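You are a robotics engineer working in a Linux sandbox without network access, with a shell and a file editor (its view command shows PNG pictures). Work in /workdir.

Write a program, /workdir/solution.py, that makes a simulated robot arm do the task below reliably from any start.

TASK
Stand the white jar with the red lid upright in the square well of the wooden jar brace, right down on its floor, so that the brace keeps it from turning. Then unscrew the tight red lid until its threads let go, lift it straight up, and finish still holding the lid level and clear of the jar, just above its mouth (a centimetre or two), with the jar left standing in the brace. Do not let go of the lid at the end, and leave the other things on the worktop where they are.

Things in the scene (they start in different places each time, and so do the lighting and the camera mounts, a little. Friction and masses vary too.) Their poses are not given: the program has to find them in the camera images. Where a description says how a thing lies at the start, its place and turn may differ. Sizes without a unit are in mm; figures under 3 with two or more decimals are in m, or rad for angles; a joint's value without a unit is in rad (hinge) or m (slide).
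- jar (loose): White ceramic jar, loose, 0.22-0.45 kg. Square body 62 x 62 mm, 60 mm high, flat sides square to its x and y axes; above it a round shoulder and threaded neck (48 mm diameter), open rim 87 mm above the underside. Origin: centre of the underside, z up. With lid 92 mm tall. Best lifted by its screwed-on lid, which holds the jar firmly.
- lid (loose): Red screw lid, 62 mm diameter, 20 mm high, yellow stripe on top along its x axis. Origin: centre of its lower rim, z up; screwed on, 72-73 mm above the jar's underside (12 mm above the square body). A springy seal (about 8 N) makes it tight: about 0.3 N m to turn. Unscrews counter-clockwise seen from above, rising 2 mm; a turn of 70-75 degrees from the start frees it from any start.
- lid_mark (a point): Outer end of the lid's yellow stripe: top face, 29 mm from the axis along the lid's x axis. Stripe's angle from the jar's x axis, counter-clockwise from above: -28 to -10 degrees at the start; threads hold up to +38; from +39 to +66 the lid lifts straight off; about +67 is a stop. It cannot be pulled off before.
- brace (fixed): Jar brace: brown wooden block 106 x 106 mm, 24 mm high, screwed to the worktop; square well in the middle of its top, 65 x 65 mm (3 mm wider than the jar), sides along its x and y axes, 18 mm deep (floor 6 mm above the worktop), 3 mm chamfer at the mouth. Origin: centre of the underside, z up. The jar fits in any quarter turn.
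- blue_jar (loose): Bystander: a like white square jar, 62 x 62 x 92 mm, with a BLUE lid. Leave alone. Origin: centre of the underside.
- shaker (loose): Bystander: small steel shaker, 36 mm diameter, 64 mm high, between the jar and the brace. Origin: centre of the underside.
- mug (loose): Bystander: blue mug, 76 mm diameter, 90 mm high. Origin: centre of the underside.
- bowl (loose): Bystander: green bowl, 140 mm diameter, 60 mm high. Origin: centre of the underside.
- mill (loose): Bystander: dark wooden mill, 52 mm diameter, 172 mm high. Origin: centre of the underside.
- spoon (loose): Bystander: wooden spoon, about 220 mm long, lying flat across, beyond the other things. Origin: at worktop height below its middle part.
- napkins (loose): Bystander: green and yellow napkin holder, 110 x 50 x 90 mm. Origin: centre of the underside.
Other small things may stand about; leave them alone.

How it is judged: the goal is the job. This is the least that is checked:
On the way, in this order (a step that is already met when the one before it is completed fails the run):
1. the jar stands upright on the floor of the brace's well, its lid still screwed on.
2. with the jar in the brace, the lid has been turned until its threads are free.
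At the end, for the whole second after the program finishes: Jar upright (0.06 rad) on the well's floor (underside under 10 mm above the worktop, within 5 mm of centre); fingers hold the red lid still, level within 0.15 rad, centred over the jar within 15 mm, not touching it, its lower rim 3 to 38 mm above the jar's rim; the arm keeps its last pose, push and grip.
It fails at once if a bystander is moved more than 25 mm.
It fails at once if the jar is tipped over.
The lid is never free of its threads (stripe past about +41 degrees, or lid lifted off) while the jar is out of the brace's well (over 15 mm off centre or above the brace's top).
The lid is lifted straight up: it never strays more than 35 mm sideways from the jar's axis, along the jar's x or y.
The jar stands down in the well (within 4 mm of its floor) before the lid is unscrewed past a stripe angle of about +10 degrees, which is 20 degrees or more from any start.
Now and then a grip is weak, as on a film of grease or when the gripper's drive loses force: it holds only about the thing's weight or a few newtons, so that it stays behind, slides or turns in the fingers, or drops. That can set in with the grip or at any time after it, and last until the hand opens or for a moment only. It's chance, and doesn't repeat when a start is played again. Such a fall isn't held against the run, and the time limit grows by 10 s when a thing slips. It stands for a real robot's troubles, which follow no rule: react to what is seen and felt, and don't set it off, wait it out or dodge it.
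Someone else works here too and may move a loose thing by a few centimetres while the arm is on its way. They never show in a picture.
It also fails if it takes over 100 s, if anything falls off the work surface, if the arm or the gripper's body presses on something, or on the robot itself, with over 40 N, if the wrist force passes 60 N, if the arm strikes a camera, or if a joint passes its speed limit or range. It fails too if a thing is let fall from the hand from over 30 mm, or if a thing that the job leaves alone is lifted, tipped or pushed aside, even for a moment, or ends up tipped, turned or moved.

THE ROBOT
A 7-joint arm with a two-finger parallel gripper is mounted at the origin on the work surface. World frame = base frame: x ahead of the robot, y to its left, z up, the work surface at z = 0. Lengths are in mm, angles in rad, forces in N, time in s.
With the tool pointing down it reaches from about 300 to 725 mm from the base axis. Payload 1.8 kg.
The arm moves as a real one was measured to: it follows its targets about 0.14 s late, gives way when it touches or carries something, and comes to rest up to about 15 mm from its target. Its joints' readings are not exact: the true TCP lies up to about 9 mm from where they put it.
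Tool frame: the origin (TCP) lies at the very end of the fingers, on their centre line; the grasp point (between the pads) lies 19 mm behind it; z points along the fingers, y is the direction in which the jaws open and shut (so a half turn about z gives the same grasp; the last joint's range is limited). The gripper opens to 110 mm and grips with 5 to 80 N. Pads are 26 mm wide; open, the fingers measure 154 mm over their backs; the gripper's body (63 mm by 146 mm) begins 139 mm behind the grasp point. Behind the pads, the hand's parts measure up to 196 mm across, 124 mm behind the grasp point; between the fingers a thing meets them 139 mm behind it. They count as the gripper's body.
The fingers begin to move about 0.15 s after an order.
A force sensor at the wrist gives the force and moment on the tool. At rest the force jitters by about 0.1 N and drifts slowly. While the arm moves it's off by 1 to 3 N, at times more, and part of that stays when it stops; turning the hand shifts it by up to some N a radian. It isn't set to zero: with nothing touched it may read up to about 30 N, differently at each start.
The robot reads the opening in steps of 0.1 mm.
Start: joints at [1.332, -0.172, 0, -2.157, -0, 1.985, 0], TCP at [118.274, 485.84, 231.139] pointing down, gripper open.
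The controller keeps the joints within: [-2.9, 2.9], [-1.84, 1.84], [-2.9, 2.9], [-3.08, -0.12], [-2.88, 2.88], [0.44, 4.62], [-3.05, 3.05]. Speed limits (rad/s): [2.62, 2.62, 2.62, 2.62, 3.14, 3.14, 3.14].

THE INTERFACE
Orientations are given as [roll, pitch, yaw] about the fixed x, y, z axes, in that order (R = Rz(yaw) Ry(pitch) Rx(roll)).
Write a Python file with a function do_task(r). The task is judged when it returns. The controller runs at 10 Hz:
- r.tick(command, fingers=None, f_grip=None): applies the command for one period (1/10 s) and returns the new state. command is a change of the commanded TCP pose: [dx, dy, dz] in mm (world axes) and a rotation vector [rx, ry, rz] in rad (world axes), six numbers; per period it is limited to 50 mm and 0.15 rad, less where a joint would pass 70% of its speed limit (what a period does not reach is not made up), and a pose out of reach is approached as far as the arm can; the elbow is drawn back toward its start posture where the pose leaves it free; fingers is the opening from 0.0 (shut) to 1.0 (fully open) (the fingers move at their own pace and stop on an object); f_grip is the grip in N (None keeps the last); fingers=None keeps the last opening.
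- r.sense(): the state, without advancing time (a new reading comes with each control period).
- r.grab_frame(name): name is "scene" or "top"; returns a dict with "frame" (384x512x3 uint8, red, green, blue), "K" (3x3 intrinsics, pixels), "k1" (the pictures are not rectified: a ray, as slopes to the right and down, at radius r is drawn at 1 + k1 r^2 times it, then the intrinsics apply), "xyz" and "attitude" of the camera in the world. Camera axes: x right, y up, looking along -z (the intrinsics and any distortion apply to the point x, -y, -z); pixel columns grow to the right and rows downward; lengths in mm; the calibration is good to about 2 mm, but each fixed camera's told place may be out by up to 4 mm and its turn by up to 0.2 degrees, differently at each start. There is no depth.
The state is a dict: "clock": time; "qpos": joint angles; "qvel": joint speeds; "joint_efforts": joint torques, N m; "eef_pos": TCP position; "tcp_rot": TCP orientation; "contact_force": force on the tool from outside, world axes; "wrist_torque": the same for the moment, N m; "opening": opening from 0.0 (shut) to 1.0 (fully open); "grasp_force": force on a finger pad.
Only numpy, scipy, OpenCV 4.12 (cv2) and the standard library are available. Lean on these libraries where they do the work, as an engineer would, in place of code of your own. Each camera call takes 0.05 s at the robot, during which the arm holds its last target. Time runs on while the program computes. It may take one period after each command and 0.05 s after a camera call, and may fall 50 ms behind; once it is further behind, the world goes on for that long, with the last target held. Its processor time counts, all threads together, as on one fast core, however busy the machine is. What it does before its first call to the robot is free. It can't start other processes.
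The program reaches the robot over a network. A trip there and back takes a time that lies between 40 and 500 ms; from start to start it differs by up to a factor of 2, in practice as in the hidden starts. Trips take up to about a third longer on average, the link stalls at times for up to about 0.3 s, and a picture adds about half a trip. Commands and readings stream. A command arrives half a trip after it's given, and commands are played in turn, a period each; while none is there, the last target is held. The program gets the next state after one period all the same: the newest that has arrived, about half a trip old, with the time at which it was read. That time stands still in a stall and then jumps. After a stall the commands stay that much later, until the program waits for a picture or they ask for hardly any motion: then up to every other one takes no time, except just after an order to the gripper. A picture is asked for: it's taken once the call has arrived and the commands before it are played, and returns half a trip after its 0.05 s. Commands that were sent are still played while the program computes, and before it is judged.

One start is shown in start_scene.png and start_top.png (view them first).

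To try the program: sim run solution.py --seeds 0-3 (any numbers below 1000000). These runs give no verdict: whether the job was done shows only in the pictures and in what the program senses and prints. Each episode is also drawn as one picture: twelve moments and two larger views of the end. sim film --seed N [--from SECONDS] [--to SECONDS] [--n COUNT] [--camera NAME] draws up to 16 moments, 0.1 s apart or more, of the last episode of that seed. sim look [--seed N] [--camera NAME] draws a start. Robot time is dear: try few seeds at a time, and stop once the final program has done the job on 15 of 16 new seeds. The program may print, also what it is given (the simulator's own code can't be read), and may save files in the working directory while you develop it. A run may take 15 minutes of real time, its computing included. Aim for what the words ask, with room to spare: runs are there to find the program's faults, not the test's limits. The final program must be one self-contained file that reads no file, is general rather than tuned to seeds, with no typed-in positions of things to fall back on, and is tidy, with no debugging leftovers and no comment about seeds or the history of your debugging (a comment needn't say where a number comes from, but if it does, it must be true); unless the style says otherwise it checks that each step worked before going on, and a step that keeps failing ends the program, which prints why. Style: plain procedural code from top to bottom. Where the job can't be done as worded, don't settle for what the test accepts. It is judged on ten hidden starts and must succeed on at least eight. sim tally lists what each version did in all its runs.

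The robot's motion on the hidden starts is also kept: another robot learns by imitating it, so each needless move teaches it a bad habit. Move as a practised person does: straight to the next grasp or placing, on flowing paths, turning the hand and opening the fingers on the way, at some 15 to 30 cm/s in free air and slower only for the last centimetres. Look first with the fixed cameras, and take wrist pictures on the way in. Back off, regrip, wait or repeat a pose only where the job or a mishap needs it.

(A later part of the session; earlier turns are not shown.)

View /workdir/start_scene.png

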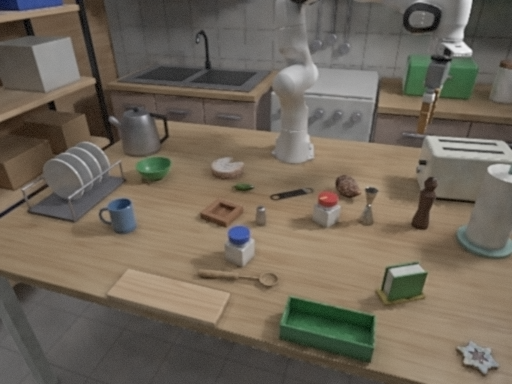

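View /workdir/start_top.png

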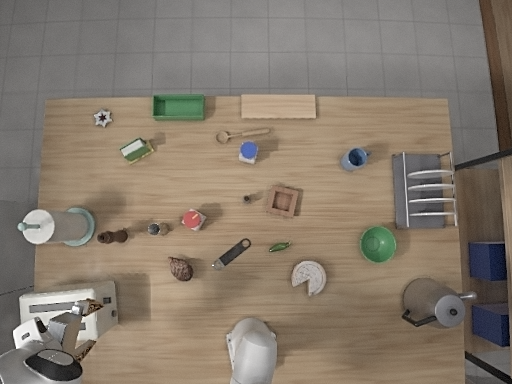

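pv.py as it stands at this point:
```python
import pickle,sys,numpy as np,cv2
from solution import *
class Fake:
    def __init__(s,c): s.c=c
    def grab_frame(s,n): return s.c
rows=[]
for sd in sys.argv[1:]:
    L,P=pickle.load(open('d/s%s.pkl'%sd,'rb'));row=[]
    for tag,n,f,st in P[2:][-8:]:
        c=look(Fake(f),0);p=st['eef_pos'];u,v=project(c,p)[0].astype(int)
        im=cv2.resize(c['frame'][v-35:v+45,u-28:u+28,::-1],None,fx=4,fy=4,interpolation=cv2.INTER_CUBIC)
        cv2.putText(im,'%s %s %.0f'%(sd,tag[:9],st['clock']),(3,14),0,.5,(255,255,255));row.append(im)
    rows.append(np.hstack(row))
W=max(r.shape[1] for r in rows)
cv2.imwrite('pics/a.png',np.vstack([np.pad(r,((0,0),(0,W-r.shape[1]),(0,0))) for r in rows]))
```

```bash
cd /workdir; for s in "5 14 21 2" "6 11 18 2" "8 12 20 2" "9 13 20 2"; do echo $s; python3 lg2.py $s; done; python3 lg2.py 4 5.5 9.5; python3 lg2.py 7 6.5 10;  OMP_NUM_THREADS=1 python3 v10.py 4 5 7 9 10 11; python3 pv.py 4 6 7 8 9
```

View /workdir/pics/a.png

```text
5 14 21 2
lower  14.2  529.1  340.6   38.6  -45.9 |   7.4   7.7   0.7  -1.1 | -1.0 -0.2 | -0.6  0.1  0.6 |  0.06  0.05  0.00 |   0   0 | 58.4 70
lower  14.3  530.1  341.0   32.9  -45.9 |   6.4   7.0   4.9  -1.3 | -0.9 -0.3 |  0.4 -0.1 -0.4 |  0.03  0.02  0.01 |   0   0 | 58.4 70
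lower  14.6  530.6  341.2   28.9  -46.0 |   5.4   8.0   7.2  -1.3 | -0.9 -0.5 |  0.3 -0.2  0.5 |  0.06  0.05  0.00 |   0   0 | 58.4 70
lower  14.8  531.2  341.0   28.1  -46.1 |   4.7   9.3   6.5  -1.3 | -0.8 -0.7 |  0.1 -0.0  0.5 |  0.05  0.05  0.00 |   0   0 | 58.4 70
lower  14.9  531.6  340.9   27.5  -46.2 |   3.6  10.0   5.5  -1.3 | -0.7 -0.8 |  0.3 -0.4  0.5 |  0.05  0.05  0.01 |   0   0 | 58.4 70
lower  15.2  531.4  341.9   25.5  -46.2 |   3.1  10.0   5.9  -1.3 | -0.6 -0.9 |  0.0 -0.1  0.5 |  0.07  0.07  0.00 |   0   0 | 58.4 70
lower  15.3  531.3  342.3   24.7  -46.3 |   2.9   9.9   5.0  -1.3 | -0.6 -0.9 | -0.4 -0.1  0.3 |  0.08  0.06  0.00 |   0   0 | 58.4 70
lower  15.6  531.0  343.1   23.8  -46.4 |   2.8   9.2   4.9  -1.2 | -0.5 -1.0 | -0.4 -0.4  1.9 | -0.15  0.13 -0.02 |   0   0 | 58.4 70
lower  15.8  530.9  343.2   23.7  -46.4 |   2.6   9.0   4.7  -1.1 | -0.5 -1.0 | -0.5 -0.6  2.2 | -0.19  0.19 -0.04 |  15  20 | 58.4 71
lower  16.0  531.0  343.5   23.7  -46.5 |   2.3   8.4   4.7  -1.1 | -0.5 -1.0 | -0.5 -1.1  2.7 | -0.22  0.19 -0.01 |  -1  82 | 58.4 71
lower  16.2  531.0  343.6   23.6  -46.5 |   1.9   7.5   5.1  -1.0 | -0.5 -1.0 | -0.5 -1.0  3.5 | -0.27  0.24  0.00 |  -6  42 | 58.4 71
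lower  16.4  531.0  343.7   23.5  -46.6 |   1.7   6.7   5.9  -1.0 | -0.4 -1.0 | -0.8 -0.9  4.3 | -0.29  0.30  0.03 |   4  20 | 58.3 71
lower  16.6  531.0  343.7   23.5  -46.7 |   1.5   5.9   7.0  -0.9 | -0.4 -1.0 | -0.5 -0.8  4.7 | -0.28  0.35  0.04 | -29  14 | 58.3 71
lower  16.7  531.0  343.7   23.4  -46.7 |   1.4   4.9   8.5  -0.8 | -0.4 -1.0 | -0.8 -0.6  5.5 | -0.27  0.40  0.05 | -11  -3 | 58.3 71
lower  17.0  531.0  343.7   23.4  -46.8 |   1.2   4.2  10.5  -0.7 | -0.5 -1.0 | -1.0 -0.8  6.1 | -0.22  0.43  0.06 |  -3  20 | 58.3 71
lower  17.2  531.1  343.6   23.5  -46.9 |   1.2   3.1  12.3  -0.6 | -0.5 -1.0 | -0.7 -0.5  5.3 | -0.10  0.38  0.05 | -13  21 | 58.3 71
lower  17.4  531.2  343.5   23.6  -47.1 |   1.3   2.1  13.7  -0.5 | -0.5 -0.9 | -0.8 -0.2  4.2 |  0.03  0.29  0.03 |  14  31 | 58.3 71
lower  17.6  531.4  343.3   23.8  -47.2 |   0.5   1.0  14.3   0.9 | -0.5 -0.9 | -0.7  0.2  2.7 |  0.18  0.22  0.00 |  31  42 | 58.3 71
lower  17.8  531.6  343.2   23.9  -47.3 |   0.0  -0.3  14.1   2.0 | -0.5 -0.8 | -0.3  0.7  1.7 |  0.32  0.20  0.02 |   0   0 | 58.3 71
lower  18.0  531.8  342.9   24.0  -47.2 |  -0.2  -1.5  13.5  -0.1 | -0.5 -0.8 | -0.5  0.2  1.3 |  0.14  0.21  0.00 |   0   0 | 58.3 71
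lower  18.2  532.4  341.9   24.0  -46.1 |  -1.0  -1.2  12.6  -2.5 | -0.5 -0.8 | -0.5 -0.0  1.9 |  0.21  0.21  0.02 |   0   0 | 58.3 71
lower  18.4  532.9  341.2   24.1  -46.3 |  -2.5  -1.2  12.1  -3.6 | -0.5 -0.8 | -0.3  1.0  2.0 |  0.34  0.16  0.02 |   0   0 | 58.3 71
lower  18.6  533.5  340.4   24.1  -46.7 |  -3.3  -0.9  11.8  -1.5 | -0.6 -0.7 |  0.3  0.8  1.6 |  0.35  0.16  0.02 |   0   0 | 58.3 71
lower  18.8  534.0  339.9   24.1  -48.1 |  -4.2  -1.3  11.2   2.4 | -0.6 -0.7 |  0.1  0.5  1.9 |  0.33  0.11  0.02 |   0   0 | 58.3 71
lower  19.0  533.9  340.0   24.1  -48.2 |  -4.9  -2.1  10.8   2.6 | -0.6 -0.7 |  0.0  0.5  1.3 |  0.23  0.07  0.01 |   0   0 | 58.3 71
lower  19.2  533.8  339.8   24.0  -47.2 |  -5.1  -2.4  10.0   0.6 | -0.6 -0.7 | -0.6 -0.5  2.9 | -0.17  0.15 -0.02 |  30  19 | 58.3 71
lower  19.4  533.9  338.9   24.0  -46.3 |  -5.9  -1.9  10.2  -2.9 | -0.6 -0.7 |  0.4 -0.0  2.6 |  0.06  0.00 -0.01 | -67  29 | 58.3 71
lower  19.6  533.9  338.7   23.9  -46.3 |  -6.2  -1.8  10.3  -3.4 | -0.5 -0.7 |  0.1  0.4  2.9 |  0.19  0.04 -0.00 | -32   1 | 58.3 71
lower  19.8  534.0  338.7   23.9  -47.0 |  -6.6  -1.9  10.4  -0.5 | -0.5 -0.6 |  0.4  0.9  2.6 |  0.49  0.09  0.02 | -100  49 | 58.3 71
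lower  20.0  533.8  339.1   23.9  -48.2 |  -6.4  -3.2  10.4   2.8 | -0.4 -0.5 |  0.1  0.8  2.4 |  0.39  0.01  0.03 | -19  28 | 58.3 71
lower  20.2  533.8  339.2   23.9  -48.1 |  -6.4  -3.7  10.3   2.0 | -0.4 -0.5 |  0.6  0.3  2.4 |  0.28 -0.10 -0.02 | -65  62 | 58.3 71
lower  20.4  533.4  338.9   23.9  -46.9 |  -5.5  -3.6  10.2  -1.7 | -0.4 -0.5 |  0.8 -0.2  2.4 |  0.14 -0.09 -0.03 | -105  87 | 58.3 71
lower  20.6  533.3  338.5   23.9  -46.3 |  -4.6  -3.6  10.2  -3.5 | -0.4 -0.5 |  0.6  0.5  2.8 |  0.30 -0.08 -0.03 | -65  28 | 58.3 71
lower  20.8  533.5  338.1   23.9  -46.8 |  -4.4  -3.3  10.2  -1.3 | -0.4 -0.5 | -0.1  0.7  2.3 |  0.47  0.13  0.04 | -44  68 | 58.3 71
put_j  21.0  533.8  337.6   23.9  -48.1 |  -5.3  -2.2  13.4   0.0 | -0.4 -0.5 | -0.3  1.0  2.8 |  0.53  0.15  0.04 |  -9  43 | 58.3 71
6 11 18 2
lower  11.2  464.7 -139.5   25.4  -28.7 |   6.0   0.4  -0.4   0.3 | -1.3 -0.7 |  0.3  0.2  0.3 |  0.00  0.01 -0.00 |   0   0 | 58.1 70
lower  11.4  464.7 -139.2   24.4  -28.7 |   5.8   0.5  -1.0   0.3 | -1.3 -0.7 | -1.2  0.2  3.2 | -0.02  0.42 -0.03 |  28 -34 | 58.1 70
lower  11.5  464.6 -139.0   24.1  -28.7 |   5.4   1.2   0.3   0.3 | -1.3 -0.6 | -2.1  0.6  6.1 |  0.02  0.71 -0.04 |  25 -37 | 58.1 70
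lower  11.8  464.5 -138.9   24.0  -28.7 |   5.1   1.8   2.6   0.3 | -1.3 -0.7 | -2.0  0.6  5.9 | -0.06  0.73 -0.05 |  20 -55 | 58.1 70
lower  11.9  464.5 -138.9   24.0  -28.7 |   4.6   2.9   4.5   0.3 | -1.3 -0.7 | -1.9 -0.0  5.4 | -0.15  0.72 -0.05 |  12 -25 | 58.1 70
lower  12.2  464.6 -138.8   24.1  -28.7 |   3.7   4.2   6.1   0.2 | -1.3 -0.7 | -1.8 -0.3  5.2 | -0.24  0.72 -0.06 |   9 -23 | 58.1 70
lower  12.2  464.6 -138.7   24.1  -28.7 |   2.9   5.5   7.7   0.2 | -1.3 -0.7 | -2.0 -0.3  5.0 | -0.29  0.72 -0.06 |  28 -35 | 58.1 70
lower  12.5  464.7 -138.2   24.1  -28.6 |   1.6   6.5   8.9   0.1 | -1.3 -0.8 | -1.4 -1.1  4.0 | -0.45  0.44 -0.06 |  39   7 | 58.1 70
lower  12.8  464.9 -137.9   24.1  -28.5 |   0.0   7.1   9.7   0.1 | -1.3 -0.8 | -1.3 -1.0  3.0 | -0.49  0.29 -0.03 |  77 -17 | 58.1 70
lower  12.9  465.2 -136.8   24.1  -28.4 |  -2.1   7.1   9.8  -0.0 | -1.3 -0.8 | -0.5 -0.8  2.5 | -0.46  0.12 -0.03 |  44 -47 | 58.1 70
lower  13.1  465.5 -135.8   24.2  -28.3 |  -4.2   6.5   9.7  -0.2 | -1.3 -0.8 | -0.2 -0.6  2.1 | -0.44  0.09 -0.03 |  -7 -79 | 58.1 70
lower  13.4  465.2 -135.4   24.0  -28.2 |  -5.6   6.9   9.6   1.1 | -1.4 -0.8 | -0.3 -1.2  2.3 | -0.52 -0.00 -0.02 |  55   2 | 58.1 70
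lower  13.6  464.6 -134.5   23.9  -28.2 |  -6.9   6.6   9.4   2.0 | -1.3 -0.8 |  0.4 -0.8  1.9 | -0.38 -0.18  0.01 |   0   0 | 58.1 70
lower  13.7  463.7 -133.3   23.8  -27.9 |  -7.3   5.1   9.2  -0.2 | -1.3 -0.8 |  0.7 -0.9  2.2 | -0.39 -0.19  0.01 | -51 -12 | 58.1 70
lower  14.0  461.3 -131.1   22.3  -26.8 |  -5.5   2.4   9.7  -2.7 | -1.4 -0.7 |  0.7 -0.5  1.3 | -0.28 -0.27  0.03 |   0   0 | 58.1 70
lower  14.2  460.9 -131.2   22.5  -27.0 |  -5.1   1.3   8.0  -2.5 | -1.2 -0.6 |  1.2 -0.0  1.8 | -0.20 -0.40  0.02 |   0   0 | 58.1 70
lower  14.4  460.9 -132.0   22.5  -27.9 |  -5.3   1.7   7.5  -2.8 | -1.1 -0.4 |  1.2 -0.3  2.4 | -0.10 -0.46  0.02 | -16   9 | 58.1 70
lower  14.6  460.9 -132.3   21.9  -28.1 |  -6.1   2.0   7.8  -0.9 | -0.9 -0.4 |  1.5 -0.1  1.8 | -0.07 -0.51 -0.00 |   0   0 | 58.1 70
lower  14.6  460.9 -132.4   21.8  -28.2 |  -5.9   1.9   7.5   1.6 | -0.9 -0.4 |  1.6  0.1  1.9 | -0.07 -0.52 -0.02 |   0   0 | 58.1 70
lower  15.0  460.7 -132.5   21.6  -29.0 |  -5.7   1.7   7.7   2.5 | -0.9 -0.4 |  0.6 -0.5  3.0 | -0.20 -0.35  0.02 |  38   4 | 58.1 70
lower  15.1  460.6 -132.5   21.5  -28.5 |  -6.3   1.2   8.1  -0.3 | -0.9 -0.4 |  1.1 -0.1  3.0 | -0.23 -0.39 -0.05 | -29 -62 | 58.1 70
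lower  15.3  460.9 -132.8   21.5  -27.1 |  -6.2   1.8   8.2  -3.6 | -0.8 -0.4 |  0.8 -0.6  2.6 | -0.18 -0.45 -0.05 |  35  29 | 58.1 70
lower  15.6  460.9 -133.0   21.5  -27.1 |  -7.1   1.8   8.3  -2.5 | -0.8 -0.4 |  1.3  0.1  2.3 |  0.05 -0.52 -0.04 | -12   1 | 58.1 70
lower  15.8  460.7 -133.2   21.4  -28.4 |  -7.2   2.0   8.4   1.3 | -0.8 -0.3 |  0.7  0.2  2.7 |  0.09 -0.37  0.02 |  24   9 | 58.1 70
lower  15.9  460.4 -133.2   21.5  -28.9 |  -7.2   1.8   8.5   2.7 | -0.8 -0.3 |  1.2  0.3  2.4 |  0.07 -0.56 -0.00 |  23 -27 | 58.1 70
lower  16.2  460.3 -132.9   21.5  -28.6 |  -7.5   1.5   8.6   0.4 | -0.8 -0.3 |  0.9 -0.3  2.2 | -0.15 -0.57 -0.06 |  81 -16 | 58.1 70
lower  16.4  460.7 -132.6   21.5  -27.2 |  -8.5   0.9   8.5  -3.2 | -0.7 -0.3 |  1.3 -0.0  2.2 | -0.07 -0.61 -0.06 |  35 -30 | 58.1 70
lower  16.6  460.7 -132.6   21.5  -27.1 |  -9.2   0.6   8.4  -3.1 | -0.7 -0.3 |  1.9  0.5  2.3 |  0.13 -0.72 -0.07 | -40 -28 | 58.1 70
put_j  16.8  460.3 -133.1   21.4  -28.1 |  -8.8   1.0   9.1  -0.9 | -0.7 -0.3 |  1.9 -0.1  1.8 |  0.11 -0.74 -0.04 |   0   0 | 58.1 70
put_j  17.0  460.0 -133.5   21.4  -29.1 |  -7.3   0.0  16.9   0.2 | -0.6 -0.3 |  1.9  0.4  2.2 |  0.13 -0.80 -0.04 |  -1 -11 | 58.1 70
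put_j  17.1  460.0 -133.4   21.4  -29.1 |  -5.1  -2.7  31.3   0.5 | -0.6 -0.3 |  1.8 -0.1  2.1 | -0.03 -0.75 -0.03 |   4   5 | 58.1 70
put_j  17.4  460.1 -133.4   21.7  -29.1 |  -3.8  -4.3  39.8   0.6 | -0.6 -0.3 |  0.8  0.3 -0.2 | -0.02 -0.50 -0.02 |   0   0 | 58.1 70
put_j  17.5  459.0 -134.0   25.5  -29.1 |  -2.6  -3.9  37.2   0.6 | -0.6 -0.3 |  0.9 -0.3 -0.5 | -0.06 -0.06  0.00 |   0   0 | 58.1 70
put_j  17.8  453.6 -134.8   38.0  -29.0 |   2.8  -3.0  24.7   0.5 | -1.1 -0.1 |  0.2  0.3  0.6 | -0.02  0.09 -0.00 |   0   0 | 58.1 70
8 12 20 2
lower  12.2  573.0 -194.7   30.9  -19.4 |   7.0  -8.4  -0.7   1.1 | -1.0  0.1 | -0.9  0.4  0.4 | -0.02  0.02 -0.00 |   0   0 | 58.0 70
lower  12.3  573.9 -195.1   26.6  -19.1 |   5.4  -9.6   2.0   0.3 | -1.0  0.2 | -0.4  0.9  0.0 | -0.03  0.02  0.00 |   0   0 | 58.0 70
lower  12.5  574.0 -195.4   25.2  -19.2 |   4.0 -10.2   3.5   0.1 | -0.9  0.3 | -2.3  1.3  5.7 |  0.36  0.72 -0.02 |  44 -30 | 58.0 70
lower  12.8  574.0 -195.6   25.1  -19.2 |   2.9 -10.3   5.7   0.1 | -0.9  0.5 | -3.0  1.7  7.5 |  0.50  0.98 -0.02 |  35 -31 | 58.0 70
lower  13.0  574.0 -195.9   25.0  -19.3 |   1.3 -10.5   8.9   0.2 | -0.8  0.6 | -2.9  2.2  8.3 |  0.73  1.03 -0.01 |  23 -25 | 58.0 70
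lower  13.2  574.0 -196.0   25.2  -19.3 |  -0.6 -10.2  12.0   0.3 | -0.8  0.8 | -2.6  2.2  7.4 |  0.64  0.93 -0.00 |  20 -38 | 58.0 70
lower  13.4  574.0 -196.3   25.4  -19.4 |  -2.5  -9.7  14.5   0.3 | -0.7  0.9 | -2.1  2.1  5.6 |  0.62  0.72  0.01 |  33 -45 | 58.0 70
lower  13.5  574.0 -196.5   25.6  -19.4 |  -5.0  -9.0  16.0   0.3 | -0.7  0.9 | -1.3  1.5  3.9 |  0.64  0.50  0.01 |  12   5 | 58.0 70
lower  13.8  573.8 -197.2   25.8  -19.3 |  -6.8  -7.9  16.4   0.3 | -0.7  0.9 | -0.3  1.3  1.2 |  0.24 -0.00  0.01 |   0   0 | 58.0 70
lower  13.9  573.1 -199.2   25.8  -19.3 |  -7.8  -4.6  14.8   0.3 | -0.7  0.8 | -0.1  0.7  0.5 |  0.05 -0.04  0.00 |   0   0 | 58.0 70
lower  14.1  572.3 -201.7   26.1  -19.3 |  -8.7   0.1  12.9   0.3 | -0.7  0.7 | -0.5  0.1 -0.0 | -0.10  0.04 -0.01 |   0   0 | 58.0 70
lower  14.4  571.7 -202.4   26.6  -19.3 |  -9.5   3.6  10.8   0.2 | -0.7  0.6 | -0.1  0.3 -0.2 | -0.10  0.02 -0.00 |   0   0 | 58.0 70
lower  14.6  569.4 -200.3   25.5  -19.1 |  -8.1   3.4  10.3   0.1 | -0.9  0.7 | -0.6  0.6 -0.2 | -0.09  0.03 -0.00 |   0   0 | 58.0 70
lower  14.7  568.3 -198.8   24.8  -18.9 |  -6.4   2.5   9.4  -0.1 | -0.9  0.7 |  0.2 -0.7  0.2 | -0.26 -0.09  0.03 |   0   0 | 58.0 70
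lower  14.9  568.0 -197.6   24.6  -18.7 |  -6.7   2.4   8.0  -0.3 | -0.7  0.6 |  0.3 -1.0  1.0 | -0.44 -0.15  0.03 |   0   0 | 58.0 70
lower  15.1  567.9 -197.1   24.5  -18.6 |  -7.2   2.5   7.0  -0.5 | -0.6  0.5 |  0.4 -1.1  1.5 | -0.53 -0.14  0.05 |   0   0 | 58.0 70
lower  15.3  568.2 -196.9   24.2  -18.5 |  -7.4   3.2   6.8  -0.6 | -0.5  0.5 |  0.3 -0.8  2.3 | -0.54 -0.11  0.05 |  -6 -87 | 58.0 70
lower  15.6  568.6 -196.3   23.7  -18.4 |  -8.7   3.9   7.4  -0.7 | -0.4  0.4 |  0.5 -1.0  3.1 | -0.59 -0.12  0.05 | -21 -47 | 58.0 70
lower  15.8  568.6 -196.2   23.7  -18.3 |  -9.1   4.4   7.7  -0.7 | -0.3  0.4 |  0.5 -1.7  2.9 | -0.64 -0.12  0.05 | -35  22 | 58.0 70
lower  15.9  568.5 -196.0   23.7  -18.2 |  -9.2   4.8   8.0   1.3 | -0.3  0.3 |  0.7 -1.9  3.4 | -0.76 -0.11  0.05 | -51  10 | 58.0 70
lower  16.1  568.2 -195.7   23.9  -18.2 |  -9.0   5.3   8.4   0.7 | -0.2  0.3 |  0.6 -2.0  2.8 | -0.84 -0.17  0.06 | -22  -5 | 58.0 70
lower  16.4  568.0 -195.4   24.0  -18.0 |  -8.7   5.2   8.4  -2.1 | -0.2  0.1 |  0.9 -2.2  2.7 | -0.86 -0.23  0.07 | -51  30 | 58.0 70
lower  16.6  567.9 -194.8   24.0  -17.6 |  -8.4   5.1   8.5  -3.7 | -0.3 -0.0 |  0.6 -2.5  2.5 | -0.96 -0.23  0.08 |  -9  35 | 58.0 70
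lower  16.8  567.8 -194.7   24.1  -17.8 |  -8.3   5.3   8.3  -1.9 | -0.2 -0.0 |  0.6 -1.5  2.5 | -0.81 -0.32  0.06 |  27 -68 | 58.0 70
lower  17.0  567.8 -194.9   24.1  -19.3 |  -8.0   5.9   8.1   2.1 | -0.2 -0.0 |  1.0 -1.6  2.5 | -0.83 -0.35  0.07 | -22 -61 | 58.0 70
lower  17.1  567.9 -194.5   24.0  -19.9 |  -7.9   6.3   8.2   2.8 | -0.2 -0.0 |  1.1 -1.7  1.9 | -0.76 -0.42  0.05 |   0   0 | 58.0 70
lower  17.3  568.3 -193.0   23.7  -19.8 |  -8.5   4.7   8.3   0.3 | -0.2 -0.0 |  1.0 -2.2  1.8 | -0.78 -0.44  0.04 |   0   0 | 58.0 70
lower  17.6  569.1 -190.9   23.5  -18.1 |  -9.6   0.9   8.1  -3.2 | -0.1  0.1 |  0.8 -2.1  1.8 | -0.75 -0.46  0.04 |   0   0 | 58.0 70
lower  17.7  569.2 -190.6   23.5  -18.0 | -10.6  -0.7   7.7  -2.3 | -0.1  0.1 |  1.1 -1.9  1.5 | -0.72 -0.45  0.03 |   0   0 | 58.0 70
lower  18.0  568.9 -191.2   23.4  -19.0 | -10.5  -0.9   7.2   1.3 | -0.1  0.1 |  1.5 -1.9  2.2 | -0.61 -0.46  0.02 | -69  80 | 58.0 70
lower  18.1  568.7 -192.0   23.4  -20.0 | -10.0  -1.3   7.0   3.2 | -0.1  0.1 |  1.5 -0.7  2.1 | -0.28 -0.59 -0.01 | -21  -0 | 58.0 70
lower  18.4  568.8 -191.9   23.3  -19.9 | -10.4  -2.2   6.8   1.1 | -0.1  0.1 |  1.5 -0.9  2.8 | -0.31 -0.56 -0.01 | -20  19 | 58.0 70
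lower  18.5  569.0 -191.6   23.3  -18.6 | -10.7  -4.0   6.9  -2.5 | -0.1  0.1 |  1.3 -0.4  2.4 | -0.05 -0.65 -0.04 |  49  49 | 58.0 70
lower  18.8  569.1 -191.5   23.2  -18.0 | -11.0  -5.6   6.8  -2.8 | -0.0  0.2 |  2.0  0.0  2.2 |  0.12 -0.71 -0.06 | -56  54 | 58.0 70
put_j  19.0  569.0 -191.9   23.2  -18.6 | -10.8  -5.9   7.4  -1.0 | -0.0  0.2 |  2.0  0.6  2.4 |  0.25 -0.71 -0.06 | -49  -3 | 58.0 70
put_j  19.2  568.6 -192.8   23.2  -19.9 | -10.0  -5.7  15.4   0.4 | -0.0  0.2 |  1.8  1.1  2.4 |  0.55 -0.81 -0.09 |  28  33 | 58.0 70
put_j  19.4  568.6 -192.9   23.2  -20.0 |  -9.1  -6.8  30.3   0.7 | -0.0  0.2 |  2.2  1.4  2.2 |  0.58 -0.81 -0.09 | -45  -2 | 58.0 70
put_j  19.6  568.7 -192.9   23.3  -20.0 |  -8.6  -7.6  40.2   0.9 | -0.0  0.2 |  1.7  1.2  1.0 |  0.55 -0.71 -0.08 |   0   0 | 58.0 70
put_j  19.8  567.7 -194.4   25.1  -20.1 |  -7.5  -6.3  40.2   1.0 | -0.0  0.2 |  0.7 -0.3 -0.6 | -0.01 -0.41  0.01 |   0   0 | 58.0 70
put_j  20.0  561.7 -195.6   34.9  -20.0 |  -1.5  -5.1  30.3   0.9 | -0.5  0.4 | -1.1 -0.3 -0.3 | -0.06  0.14  0.01 |   0   0 | 58.0 70
9 13 20 2
PIC    13.2  631.8  204.1   45.5  -45.0 |   3.1   0.0  10.5  -0.3 | -1.1  0.2 |  0.0  0.0  0.0 |  0.00  0.00  0.00 |   0   0 | 58.2 70
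lower  13.4  631.9  203.9   45.5  -45.0 |   3.3   0.6   8.0  -1.1 | -1.1  0.2 |  0.0 -0.1 -0.2 |  0.01  0.00  0.00 |   0   0 | 58.2 70
< truncated lines 116-119 >
... 0.0 -0.1  0.1 |  0.03  0.03 -0.00 |   0   0 | 58.2 70
lower  14.3  632.3  202.0   31.9  -45.4 |   2.1   5.8   0.9  -1.5 | -0.8 -0.4 |  0.7  0.2 -0.2 |  0.04  0.02  0.00 |   0   0 | 58.2 70
lower  14.6  632.1  202.7   26.8  -45.6 |   2.1   6.1   4.4  -1.4 | -0.8 -0.5 |  0.7  0.2 -0.2 |  0.07  0.02  0.00 |   0   0 | 58.2 70
lower  14.8  632.3  203.2   25.0  -45.7 |   1.9   6.2   4.6  -1.3 | -0.8 -0.6 |  0.5  0.3  0.1 |  0.05  0.02 -0.00 |   0   0 | 58.2 70
lower  15.0  632.2  203.9   24.1  -45.8 |   1.6   6.0   3.9  -1.3 | -0.7 -0.7 |  0.5  0.3  0.1 |  0.07  0.03 -0.00 |   0   0 | 58.2 70
lower  15.2  632.0  204.3   23.7  -45.9 |   1.7   5.9   0.9  -1.2 | -0.7 -0.7 | -0.1 -0.1  1.3 | -0.05  0.15 -0.02 |   0   0 | 58.2 70
lower  15.4  631.9  204.6   23.5  -45.9 |   2.4   6.1   0.6  -1.2 | -0.7 -0.7 | -0.5 -0.1  2.7 | -0.12  0.27 -0.01 | -23 -25 | 58.2 70
lower  15.6  631.8  204.9   23.3  -45.9 |   2.8   6.3   1.3  -1.2 | -0.7 -0.8 | -0.9 -0.2  4.3 | -0.22  0.43 -0.03 | -13 -35 | 58.2 70
lower  15.8  631.7  205.0   23.2  -45.9 |   3.3   7.0   2.4  -1.2 | -0.7 -0.8 | -0.9 -0.2  4.4 | -0.23  0.44 -0.02 | -15 -31 | 58.2 70
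lower  16.0  631.7  205.1   23.2  -46.0 |   4.2   7.7   3.6  -1.1 | -0.7 -0.9 | -0.7 -0.4  4.2 | -0.27  0.41 -0.01 | -30 -24 | 58.2 70
lower  16.2  631.6  205.2   23.2  -46.0 |   4.9   8.5   4.7  -1.1 | -0.7 -0.9 | -0.5 -0.4  4.1 | -0.30  0.38  0.00 | -39 -31 | 58.2 70
lower  16.4  631.6  205.3   23.1  -46.0 |   6.1   9.5   5.8  -1.1 | -0.7 -0.9 | -0.4 -0.5  4.1 | -0.33  0.34 -0.01 | -40 -24 | 58.2 70
lower  16.6  631.5  205.4   23.1  -46.0 |   7.5  10.6   6.7  -1.1 | -0.6 -1.0 | -0.4 -0.5  3.6 | -0.36  0.30 -0.01 | -40 -40 | 58.2 70
lower  16.8  631.5  205.4   23.1  -46.0 |   8.8  11.7   7.4  -1.1 | -0.6 -1.0 | -0.6 -0.9  3.4 | -0.43  0.27 -0.01 |  -2 -19 | 58.2 70
lower  17.0  631.7  205.4   23.2  -46.0 |   9.9  12.8   7.6  -1.1 | -0.6 -1.0 | -0.2 -1.2  1.9 | -0.46  0.24 -0.03 |   0   0 | 58.2 70
lower  17.2  632.1  206.6   23.4  -46.0 |  10.8  12.7   6.5  -1.1 | -0.6 -1.0 |  0.0 -0.6  1.3 | -0.27  0.14 -0.02 |   0   0 | 58.2 70
lower  17.4  632.5  207.1   23.4  -46.0 |  11.1  12.3   5.7  -1.0 | -0.5 -1.0 | -1.6 -1.6  1.8 | -0.59  0.68 -0.05 |   0   0 | 58.2 70
lower  17.6  632.7  207.3   23.3  -46.1 |  12.1  12.6   5.6   1.1 | -0.6 -1.0 | -1.9 -1.7  3.1 | -0.66  0.84 -0.06 | -14  13 | 58.2 70
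lower  17.8  632.8  207.4   23.3  -46.1 |  13.3  12.9   6.0   0.5 | -0.7 -1.1 | -2.1 -2.0  3.7 | -0.72  0.93 -0.07 | -15  30 | 58.2 70
lower  18.0  632.8  207.9   23.2  -45.9 |  14.1  12.4   6.8  -2.2 | -0.8 -1.1 | -2.3 -2.2  3.6 | -0.90  0.98 -0.10 |  -9   3 | 58.2 70
lower  18.2  633.1  207.8   23.3  -45.9 |  14.8  12.6   7.2  -3.5 | -0.9 -1.2 | -2.6 -1.8  3.7 | -0.85  1.10 -0.10 |   2 -20 | 58.2 70
lower  18.4  633.4  207.9   23.4  -46.5 |  15.6  13.3   7.7  -1.2 | -1.0 -1.1 | -3.4 -1.5  3.7 | -0.69  1.25  0.04 |  45 -18 | 58.1 70
lower  18.6  633.4  208.2   23.5  -47.5 |  16.0  12.9   8.1   2.2 | -1.1 -1.2 | -3.1 -1.6  3.1 | -0.72  1.29  0.14 |  -2 -14 | 58.1 70
lower  18.8  633.6  208.5   23.6  -47.5 |  16.9  12.8   8.2   2.4 | -1.2 -1.2 | -3.2 -2.3  2.9 | -0.87  1.32  0.13 |   4  31 | 58.1 70
lower  19.0  634.0  208.6   23.7  -46.5 |  17.3  12.9   8.3  -1.0 | -1.3 -1.3 | -2.9 -2.9  2.7 | -1.13  1.20 -0.05 |   4  28 | 58.1 70
lower  19.2  634.4  208.6   23.8  -46.0 |  17.4  12.5   8.3  -3.3 | -1.4 -1.3 | -3.3 -2.9  2.7 | -1.03  1.32 -0.13 |  24  63 | 58.1 70
lower  19.4  634.7  208.2   23.9  -46.2 |  17.5  12.6   8.5  -2.1 | -1.4 -1.3 | -3.6 -2.0  2.8 | -0.75  1.48 -0.08 |  10  34 | 58.1 70
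lower  19.6  634.9  207.7   23.3  -47.4 |  18.0  13.0   9.0   1.6 | -1.5 -1.3 | -3.9 -2.5  2.3 | -0.74  1.51  0.08 |  53 132 | 58.1 70
lower  19.8  634.9  207.7   23.0  -47.7 |  18.3  12.4   9.3   2.8 | -1.6 -1.3 | -3.7 -2.0  2.4 | -0.73  1.55  0.09 |  -5  41 | 58.1 70
lower  20.0  635.2  208.1   23.1  -46.8 |  18.5  11.6   9.1  -0.1 | -1.6 -1.3 | -3.8 -2.4  2.3 | -1.01  1.44  0.05 |  71   0 | 58.1 70
close   5.5  507.9  131.3   47.3  -28.2 |   4.5   4.4 -36.1  -1.9 |  0.0 -0.6 |  0.3  0.6 -0.4 |  0.07 -0.10  0.04 |   0   0 | 96.0 0
close   5.6  509.5  132.4   42.2  -28.4 |   2.7   3.1 -36.8  -1.8 |  0.1 -0.6 |  0.6  1.0  0.5 |  0.10 -0.12  0.04 |   0   0 | 96.0 0
close   5.7  511.0  133.3   33.3  -28.6 |   0.8   2.1 -31.0  -1.6 |  0.0 -0.6 |  1.6  0.4  1.0 |  0.11 -0.13  0.05 |   0   0 | 96.0 0
close   5.8  511.5  133.5   25.8  -28.7 |  -0.6   1.5 -24.5  -1.6 | -0.0 -0.7 |  0.2 -0.0  0.7 |  0.10 -0.12  0.05 |   0   0 | 96.0 0
close   5.9  511.9  133.3   16.1  -28.8 |  -1.6   1.3 -14.8  -1.4 | -0.1 -0.8 |  0.3  0.4 -0.7 |  0.10 -0.12  0.04 |   0   0 | 96.0 0
close   6.0  511.9  133.0    9.7  -28.9 |  -2.1   1.5  -8.4  -1.3 | -0.2 -0.8 |  0.6  0.5 -0.2 |  0.11 -0.14  0.04 |   0   0 | 96.0 0
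close   6.1  511.6  132.7    4.2  -29.0 |  -2.2   1.8  -2.9  -1.2 | -0.2 -0.9 |  0.7  1.1 -0.9 |  0.11 -0.13  0.05 |   0   0 | 96.0 0
close   6.2  511.1  132.3    1.5  -29.0 |  -1.9   2.3  -0.2  -1.1 | -0.3 -0.9 |  0.6  0.7 -0.4 |  0.11 -0.13  0.05 |   0   0 | 96.0 0
close   6.3  510.7  132.2    0.9  -29.0 |  -1.7   2.4  -0.6  -1.1 | -0.3 -0.9 |  0.5  0.6 -0.3 |  0.10 -0.13  0.05 |   0   0 | 96.0 0
close   6.4  510.6  132.2    0.8  -29.0 |  -1.7   2.4  -0.4  -1.1 | -0.3 -0.9 |  0.7  0.5  0.5 |  0.09 -0.14  0.05 |   0   0 | 96.0 0
close   6.5  510.6  132.4    0.7  -29.0 |  -1.6   2.2  -0.4  -1.1 | -0.3 -0.8 |  0.7  0.6  0.1 |  0.09 -0.14  0.05 |   0   0 | 96.0 0
close   6.6  510.5  132.7    0.7  -29.0 |  -1.6   2.0  -0.3  -1.1 | -0.4 -0.8 |  0.4  0.9  0.2 |  0.08 -0.13  0.05 |   0   0 | 96.0 0
close   6.7  510.4  133.0    0.4  -29.0 |  -1.4   1.7  -0.0  -1.1 | -0.3 -0.7 |  0.6  0.9  0.1 |  0.09 -0.14  0.05 |   0   0 | 96.0 0
close   6.8  510.1  133.1    0.0  -29.0 |  -1.2   1.5   0.3  -1.1 | -0.4 -0.7 |  0.6  0.8  0.1 |  0.09 -0.13  0.05 |   0   0 | 93.0 0
close   6.9  510.8  134.1    0.1  -29.0 |  -1.9   0.6   0.3  -1.1 | -0.2 -0.6 |  1.9  3.7  2.8 |  0.91 -0.40  0.05 | -147 -227 | 60.6 2
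close   7.0  511.1  134.6    0.0  -29.0 |  -2.1   0.0   0.3  -1.1 | -0.2 -0.5 |  1.0  0.7  1.0 | -0.06 -0.25  0.05 |   0   0 | 57.4 70
pick_   7.1  511.2  134.6    0.0  -29.0 |  -2.2   0.1   1.8  -1.1 | -0.2 -0.5 |  1.1  1.4 -0.0 |  0.38 -0.26  0.03 |   0   0 | 56.8 29
pick_   7.2  511.4  135.5    0.1  -28.9 |  -2.5  -0.8   7.8  -1.2 | -0.1 -0.5 |  1.3  1.9 -0.4 |  0.55 -0.42  0.05 |   0   0 | 59.9 3
pick_   7.3  511.7  136.4    0.2  -28.9 |  -2.8  -1.8  19.7  -1.2 | -0.0 -0.4 |  2.1  2.2  0.1 |  0.54 -0.43  0.04 |   0   0 | 59.9 3
pick_   7.4  511.8  137.1    0.2  -28.9 |  -2.9  -2.4  36.1  -1.2 |  0.0 -0.4 |  1.6  2.2 -0.3 |  0.53 -0.43  0.04 |   0   0 | 59.9 3
pick_   7.5  511.8  137.2    0.2  -28.9 |  -2.8  -2.6  54.2  -1.2 |  0.0 -0.3 |  1.7  2.1  0.2 |  0.54 -0.45  0.05 |   0   0 | 59.9 3
pick_   7.6  512.1  137.3    0.6  -28.9 |  -3.2  -3.3  71.3  -1.2 |  0.1 -0.3 |  1.0  2.7 -0.8 |  0.53 -0.31  0.05 |   0   0 | 59.9 3
pick_   7.7  512.5  137.7    3.9  -29.0 |  -4.3  -7.6  83.2  -0.9 |  0.1 -0.2 |  1.3  1.7 -1.4 |  0.52 -0.36  0.04 |   0   0 | 59.8 3
pick_   7.8  512.3  138.3   13.8  -29.0 |  -5.7 -18.8  83.5  -0.4 | -0.1 -0.1 |  1.4  1.5 -2.4 |  0.31 -0.23  0.05 |   0   0 | 59.7 3
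pick_   7.9  512.0  138.5   28.5  -29.1 |  -8.3 -37.4  73.4   0.4 | -0.3 -0.0 |  1.1  2.7 -1.3 |  0.12 -0.15  0.05 |   0   0 | 51.8 0
open_   8.0  511.8  138.3   51.6  -29.2 |  -8.1 -19.1   6.9   0.5 | -0.4  0.2 |  0.7  1.0  0.4 |  0.07 -0.16  0.05 |   0   0 | 4.6 0
open_   8.1  511.5  136.9   68.0  -29.4 |  -7.8 -17.7  -9.5   0.7 | -0.3  0.4 |  1.1  0.8  0.1 |  0.12 -0.15  0.06 |   0   0 | 0.8 0
open_   8.2  510.6  131.8   84.0  -29.7 |  -6.9 -12.6 -25.4   1.0 | -0.2  0.6 |  1.3  1.6  1.4 |  0.19 -0.15  0.05 |   0   0 | 0.5 0
open_   8.3  509.7  122.3   93.4  -29.6 |  -6.0  -3.1 -34.9   0.9 | -0.0  0.6 |  0.7  1.0  2.3 | -0.12  0.03  0.06 | -135 -227 | 0.5 0
open_   8.4  510.8  116.7   93.0  -29.7 |  -7.1   2.5 -34.4   1.0 |  0.3  0.7 |  0.5 -0.4  2.9 | -0.20 -0.31  0.04 |  30 -15 | 0.5 0
open_   8.5  506.0  117.2   71.7  -29.4 |  -2.3   2.0 -13.2   0.7 |  0.1  0.5 | -2.1 -0.0 -1.6 |  0.01 -0.09  0.04 |   0   0 | 35.8 0
open_   8.6  501.5  119.8   59.2  -29.0 |   2.2  -0.6  -0.7   0.3 | -0.5  0.3 | -0.4  0.5 -2.5 |  0.07 -0.07  0.06 |   0   0 | 76.6 0
open_   8.7  500.3  121.5   54.3  -28.8 |   3.4  -2.3   4.2   0.1 | -0.8  0.2 |  0.6  1.2 -1.0 |  0.09 -0.13  0.05 |   0   0 | 93.7 0
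put_j   8.8  500.5  122.1   54.0  -28.7 |   3.2  -2.9   5.7   0.0 | -0.7  0.2 |  0.7  0.9  0.1 |  0.06 -0.16  0.04 |   0   0 | 95.6 0
put_j   8.9  500.8  122.1   54.1  -28.7 |   2.9  -3.0  10.6   0.0 | -0.7  0.2 |  0.6  0.9  0.0 |  0.06 -0.15  0.06 |   0   0 | 96.0 0
put_j   9.0  500.9  122.0   54.1  -28.7 |   2.8  -2.9  20.6   0.0 | -0.7  0.2 |  0.4  0.6 -0.1 |  0.04 -0.14  0.05 |   0   0 | 96.0 0
put_j   9.1  501.0  121.9   54.2  -28.7 |   2.7  -2.7  33.5   0.0 | -0.7  0.2 |  0.6  0.5  0.3 |  0.05 -0.15  0.05 |   0   0 | 96.0 0
put_j   9.2  501.0  121.9   54.2  -28.7 |   2.7  -2.7  44.7   0.0 | -0.7  0.2 |  0.7  0.7  0.2 |  0.05 -0.14  0.04 |   0   0 | 96.0 0
put_j   9.3  501.6  122.0   54.7  -28.7 |   2.1  -2.9  50.7   0.0 | -0.6  0.2 |  0.6  0.8 -0.2 |  0.05 -0.10  0.05 |   0   0 | 96.0 0
put_j   9.4  503.3  122.5   57.5  -28.7 |   0.4  -3.4  50.3   0.0 | -0.4  0.2 |  0.7  1.4 -0.9 |  0.06 -0.16  0.05 |   0   0 | 96.0 0
close   6.6  497.7  -67.7    5.9  -72.0 |  -2.0   1.4  -4.8  -1.1 | -0.5 -0.6 | -0.7 -0.0  0.1 |  0.03 -0.14 -0.06 |   0   0 | 96.0 0
close   6.6  497.4  -67.8    3.5  -72.0 |  -2.1   1.8  -2.4  -1.0 | -0.5 -0.6 |  0.0 -0.9  0.8 |  0.02 -0.15 -0.06 |   0   0 | 96.0 0
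close   6.8  496.4  -68.0    0.9  -72.1 |  -1.5   2.0  -1.5  -0.9 | -0.6 -0.7 | -0.6 -0.5  0.1 |  0.02 -0.13 -0.06 |   0   0 | 96.0 0
close   6.9  496.2  -68.0    0.7  -72.1 |  -1.2   2.0  -1.2  -0.9 | -0.6 -0.6 | -0.9 -0.3  0.1 |  0.02 -0.15 -0.05 |   0   0 | 96.0 0
close   7.0  496.1  -68.0    0.6  -72.1 |  -1.2   2.0  -1.2  -0.9 | -0.6 -0.6 | -0.7 -0.7  0.2 |  0.01 -0.15 -0.06 |   0   0 | 96.0 0
close   7.0  496.0  -67.8    0.5  -72.1 |  -1.1   1.8  -1.0  -0.9 | -0.6 -0.6 | -0.7 -0.4  0.4 |  0.01 -0.15 -0.05 |   0   0 | 96.0 0
close   7.2  495.9  -67.6    0.0  -72.1 |  -0.9   1.6  -0.6  -1.0 | -0.6 -0.6 | -0.6 -0.5  0.1 |  0.02 -0.14 -0.05 |   0   0 | 96.0 0
close   7.3  495.5  -67.4   -0.5  -72.0 |  -0.6   1.4  -0.0  -1.0 | -0.6 -0.6 | -0.7 -0.4  0.3 |  0.03 -0.14 -0.05 |   0   0 | 96.0 0
close   7.4  496.2  -67.1   -0.7  -72.1 |  -1.2   1.1   0.2  -1.0 | -0.5 -0.6 |  2.7  1.5  2.0 |  0.60 -1.18 -0.02 |  21 -19 | 70.2 2
close   7.5  499.2  -66.6   -0.0  -72.0 |  -4.2   0.6  -0.5  -1.0 |  0.0 -0.6 |  0.4 -1.0  0.4 | -0.30 -0.43 -0.06 |   0   0 | 58.3 70
pick_   7.5  499.2  -67.0    0.0  -72.1 |  -4.2   1.0   0.9  -0.9 |  0.0 -0.5 |  0.8  0.0  0.6 |  0.15 -0.64 -0.05 |   0   0 | 58.3 70
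pick_   7.7  499.2  -66.7   -0.0  -72.1 |  -4.2   0.7   7.0  -0.9 |  0.0 -0.5 |  0.5 -0.5  0.9 | -0.12 -0.46 -0.05 |   0   0 | 58.3 70
pick_   7.8  499.2  -66.8   -0.0  -72.1 |  -4.2   0.8  19.0  -0.9 |  0.0 -0.5 |  1.0 -0.2  0.8 |  0.02 -0.54 -0.04 |   0   0 | 58.3 70
pick_   7.9  499.2  -66.7   -0.0  -72.1 |  -4.2   0.7  35.5  -0.9 |  0.0 -0.5 |  0.9 -0.3  0.6 | -0.02 -0.61 -0.03 |   0   0 | 59.2 14
pick_   8.0  499.2  -66.7   -0.1  -72.1 |  -4.2   0.7  53.5  -0.9 |  0.0 -0.5 |  0.8 -0.5  0.6 | -0.00 -0.65 -0.04 |   0   0 | 59.4 13
pick_   8.1  499.2  -66.7    0.0  -72.1 |  -4.1   1.2  71.1  -0.8 |  0.0 -0.5 |  0.6 -0.3 -0.3 |  0.01 -0.57 -0.03 |   0   0 | 59.4 13
pick_   8.2  499.3  -66.5    1.3  -72.1 |  -3.1   4.5  85.1  -0.3 |  0.0 -0.5 |  0.4 -0.1 -2.8 |  0.09 -0.62 -0.04 |   0   0 | 59.4 13
pick_   8.3  499.0  -65.8    8.7  -72.1 |   0.4  13.6  88.2   1.4 | -0.2 -0.4 |  1.2 -0.6 -2.5 |  0.11 -0.61 -0.04 |   0   0 | 59.2 13
pick_   8.4  499.8  -65.0   21.9  -72.0 |   5.2  30.2  80.0   4.4 | -0.3 -0.2 |  2.0 -0.6 -4.4 |  0.19 -0.70 -0.04 |   0   0 | 56.8 13
pick_   8.5  502.5  -63.5   46.1  -71.9 |   9.7  51.0  56.9   8.1 | -0.0  0.0 | -1.3  0.8 -0.4 |  0.02 -0.16 -0.06 |   0   0 | 6.7 0
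open_   8.6  501.1  -62.0   63.2  -71.9 |  11.1  19.2  12.8   5.6 | -0.1  0.2 | -0.3  0.3 -0.2 | -0.07 -0.09 -0.05 |   0   0 | 1.2 0
open_   8.7  501.0  -57.1   82.1  -71.3 |  11.2  14.3  -6.1   5.1 |  0.0  0.3 | -0.3 -1.3  1.4 | -0.16 -0.04 -0.05 |   0   0 | 0.5 0
open_   8.8  503.1  -48.3   93.1  -70.1 |   9.2   5.5 -17.0   3.9 |  0.3  0.3 | -1.3 -2.7  1.6 | -0.15 -0.04 -0.06 |   0   0 | 0.5 0
open_   8.8  506.5  -36.1   98.5  -68.1 |   5.7  -6.7 -22.5   1.9 |  0.4  0.1 | -0.2 -1.6  0.9 | -0.06 -0.06 -0.05 |   0   0 | 0.5 0
open_   8.9  508.9  -25.2   99.0  -66.6 |   3.4 -17.6 -22.9   0.4 |  0.6  0.0 | -1.2  3.1  1.7 |  0.51 -0.06 -0.06 |   0   0 | 0.5 0
open_   9.1  509.8  -29.1   86.9  -66.5 |   2.4 -13.7 -10.9   0.3 |  0.2  0.0 | -0.9  0.3 -0.4 |  0.03 -0.10 -0.07 |   0   0 | 29.4 0
open_   9.2  509.7  -36.4   77.8  -66.7 |   2.5  -6.4  -1.7   0.5 | -0.3  0.0 |  0.6 -1.1 -1.5 | -0.08 -0.14 -0.05 |   0   0 | 73.1 0
open_   9.2  509.5  -39.2   74.4  -66.8 |   2.7  -3.6   1.6   0.5 | -0.5  0.0 | -0.2 -1.2 -1.3 | -0.09 -0.14 -0.06 |   0   0 | 90.3 0
put_j   9.3  509.3  -40.4   72.8  -66.8 |   2.9  -2.4   4.5   0.6 | -0.6 -0.0 | -0.6 -0.9 -0.5 | -0.04 -0.12 -0.06 |   0   0 | 95.3 0
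put_j   9.5  509.5  -40.5   72.8  -66.8 |   2.7  -2.4   9.5   0.6 | -0.5 -0.0 | -0.6 -0.6 -0.2 | -0.01 -0.14 -0.05 |   0   0 | 96.0 0
put_j   9.6  509.6  -40.5   72.9  -66.8 |   2.7  -2.4  18.4   0.6 | -0.5 -0.0 | -0.7 -0.4  0.0 |  0.01 -0.13 -0.06 |   0   0 | 96.0 0
put_j   9.7  509.6  -40.5   72.8  -66.8 |   2.7  -2.4  27.6   0.6 | -0.5 -0.0 | -0.7 -0.3  0.3 |  0.00 -0.13 -0.06 |   0   0 | 96.0 0
put_j   9.8  509.6  -40.4   72.9  -66.8 |   2.7  -2.4  33.3   0.6 | -0.5 -0.0 | -0.8 -0.3  0.3 |  0.00 -0.13 -0.06 |   0   0 | 96.0 0
put_j   9.8  509.8  -40.4   73.1  -66.8 |   2.4  -2.4  34.8   0.6 | -0.5 -0.0 | -0.6 -0.2 -0.3 | -0.00 -0.09 -0.06 |   0   0 | 96.0 0
put_j  10.0  511.9  -40.3   75.5  -66.8 |   0.3  -2.5  32.6   0.5 | -0.3 -0.0 | -0.5 -1.0 -0.1 |  0.01 -0.14 -0.06 |   0   0 | 96.0 0
4 aim-entered [ 8.4  4.5 -1.6] [ 8.8  4.2 -1.2] [ 4.3  1.8 -2. ] wall moment [ 33.2 -52.2  -6.3]
4 aim-entered [ 8.4  5.  -0.8] [ 8.9  5.  -0.5] [ 4.3  1.8 -2. ] wall moment [ 32.2 -55.   -6.7]
5 aim-entered [ 0.5 -4.  -2.1] [ 0.3 -3.9 -1.4] [ 4.1 -9.9 -2. ] wall moment [-15.5   7.2  -1.6]
5 aim-entered [ 1.  -3.9 -2.4] [ 0.7 -3.7 -2.2] [ 4.1 -9.9 -2. ] wall moment [-18.4   0.    0. ]
7 aim-entered [ 8.1  3.5 -2.5] [ 7.8  1.8 -0.9] [ 2.7 -2.6 -0.4] wall moment [-8.1 47.8 11.7]
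9 aim-entered [ 1.1 -0.8  0.2] [ 1.  -0.9 -0.1] [ 2.1 -3.3  0.6] wall moment [ 8.2  4.4 -0.9]
9 aim-entered [ 0.8 -1.   1.3] [ 0.6 -0.7  0.5] [ 2.1 -3.3  0.6] wall moment [ 1.7 -2.4 -0.6]
9 aim-entered [ 1.  -0.5  0.5] [ 0.7 -0.1 -0.3] [ 2.1 -3.3  0.6] wall moment [ 7.3  1.7 -0.5]
10 aim-entered [ 1.3 -1.   1.5] [ 1.6 -0.5  0.6] [ 1.6  0.3 -0.5] wall moment [ 3.2  5.3 -1.7]
11 aim-entered [2.4 1.2 0.8] [1.9 1.2 0.5] [ 1.2  3.6 -2. ] wall moment [-5.1  2.  -1.2]
```

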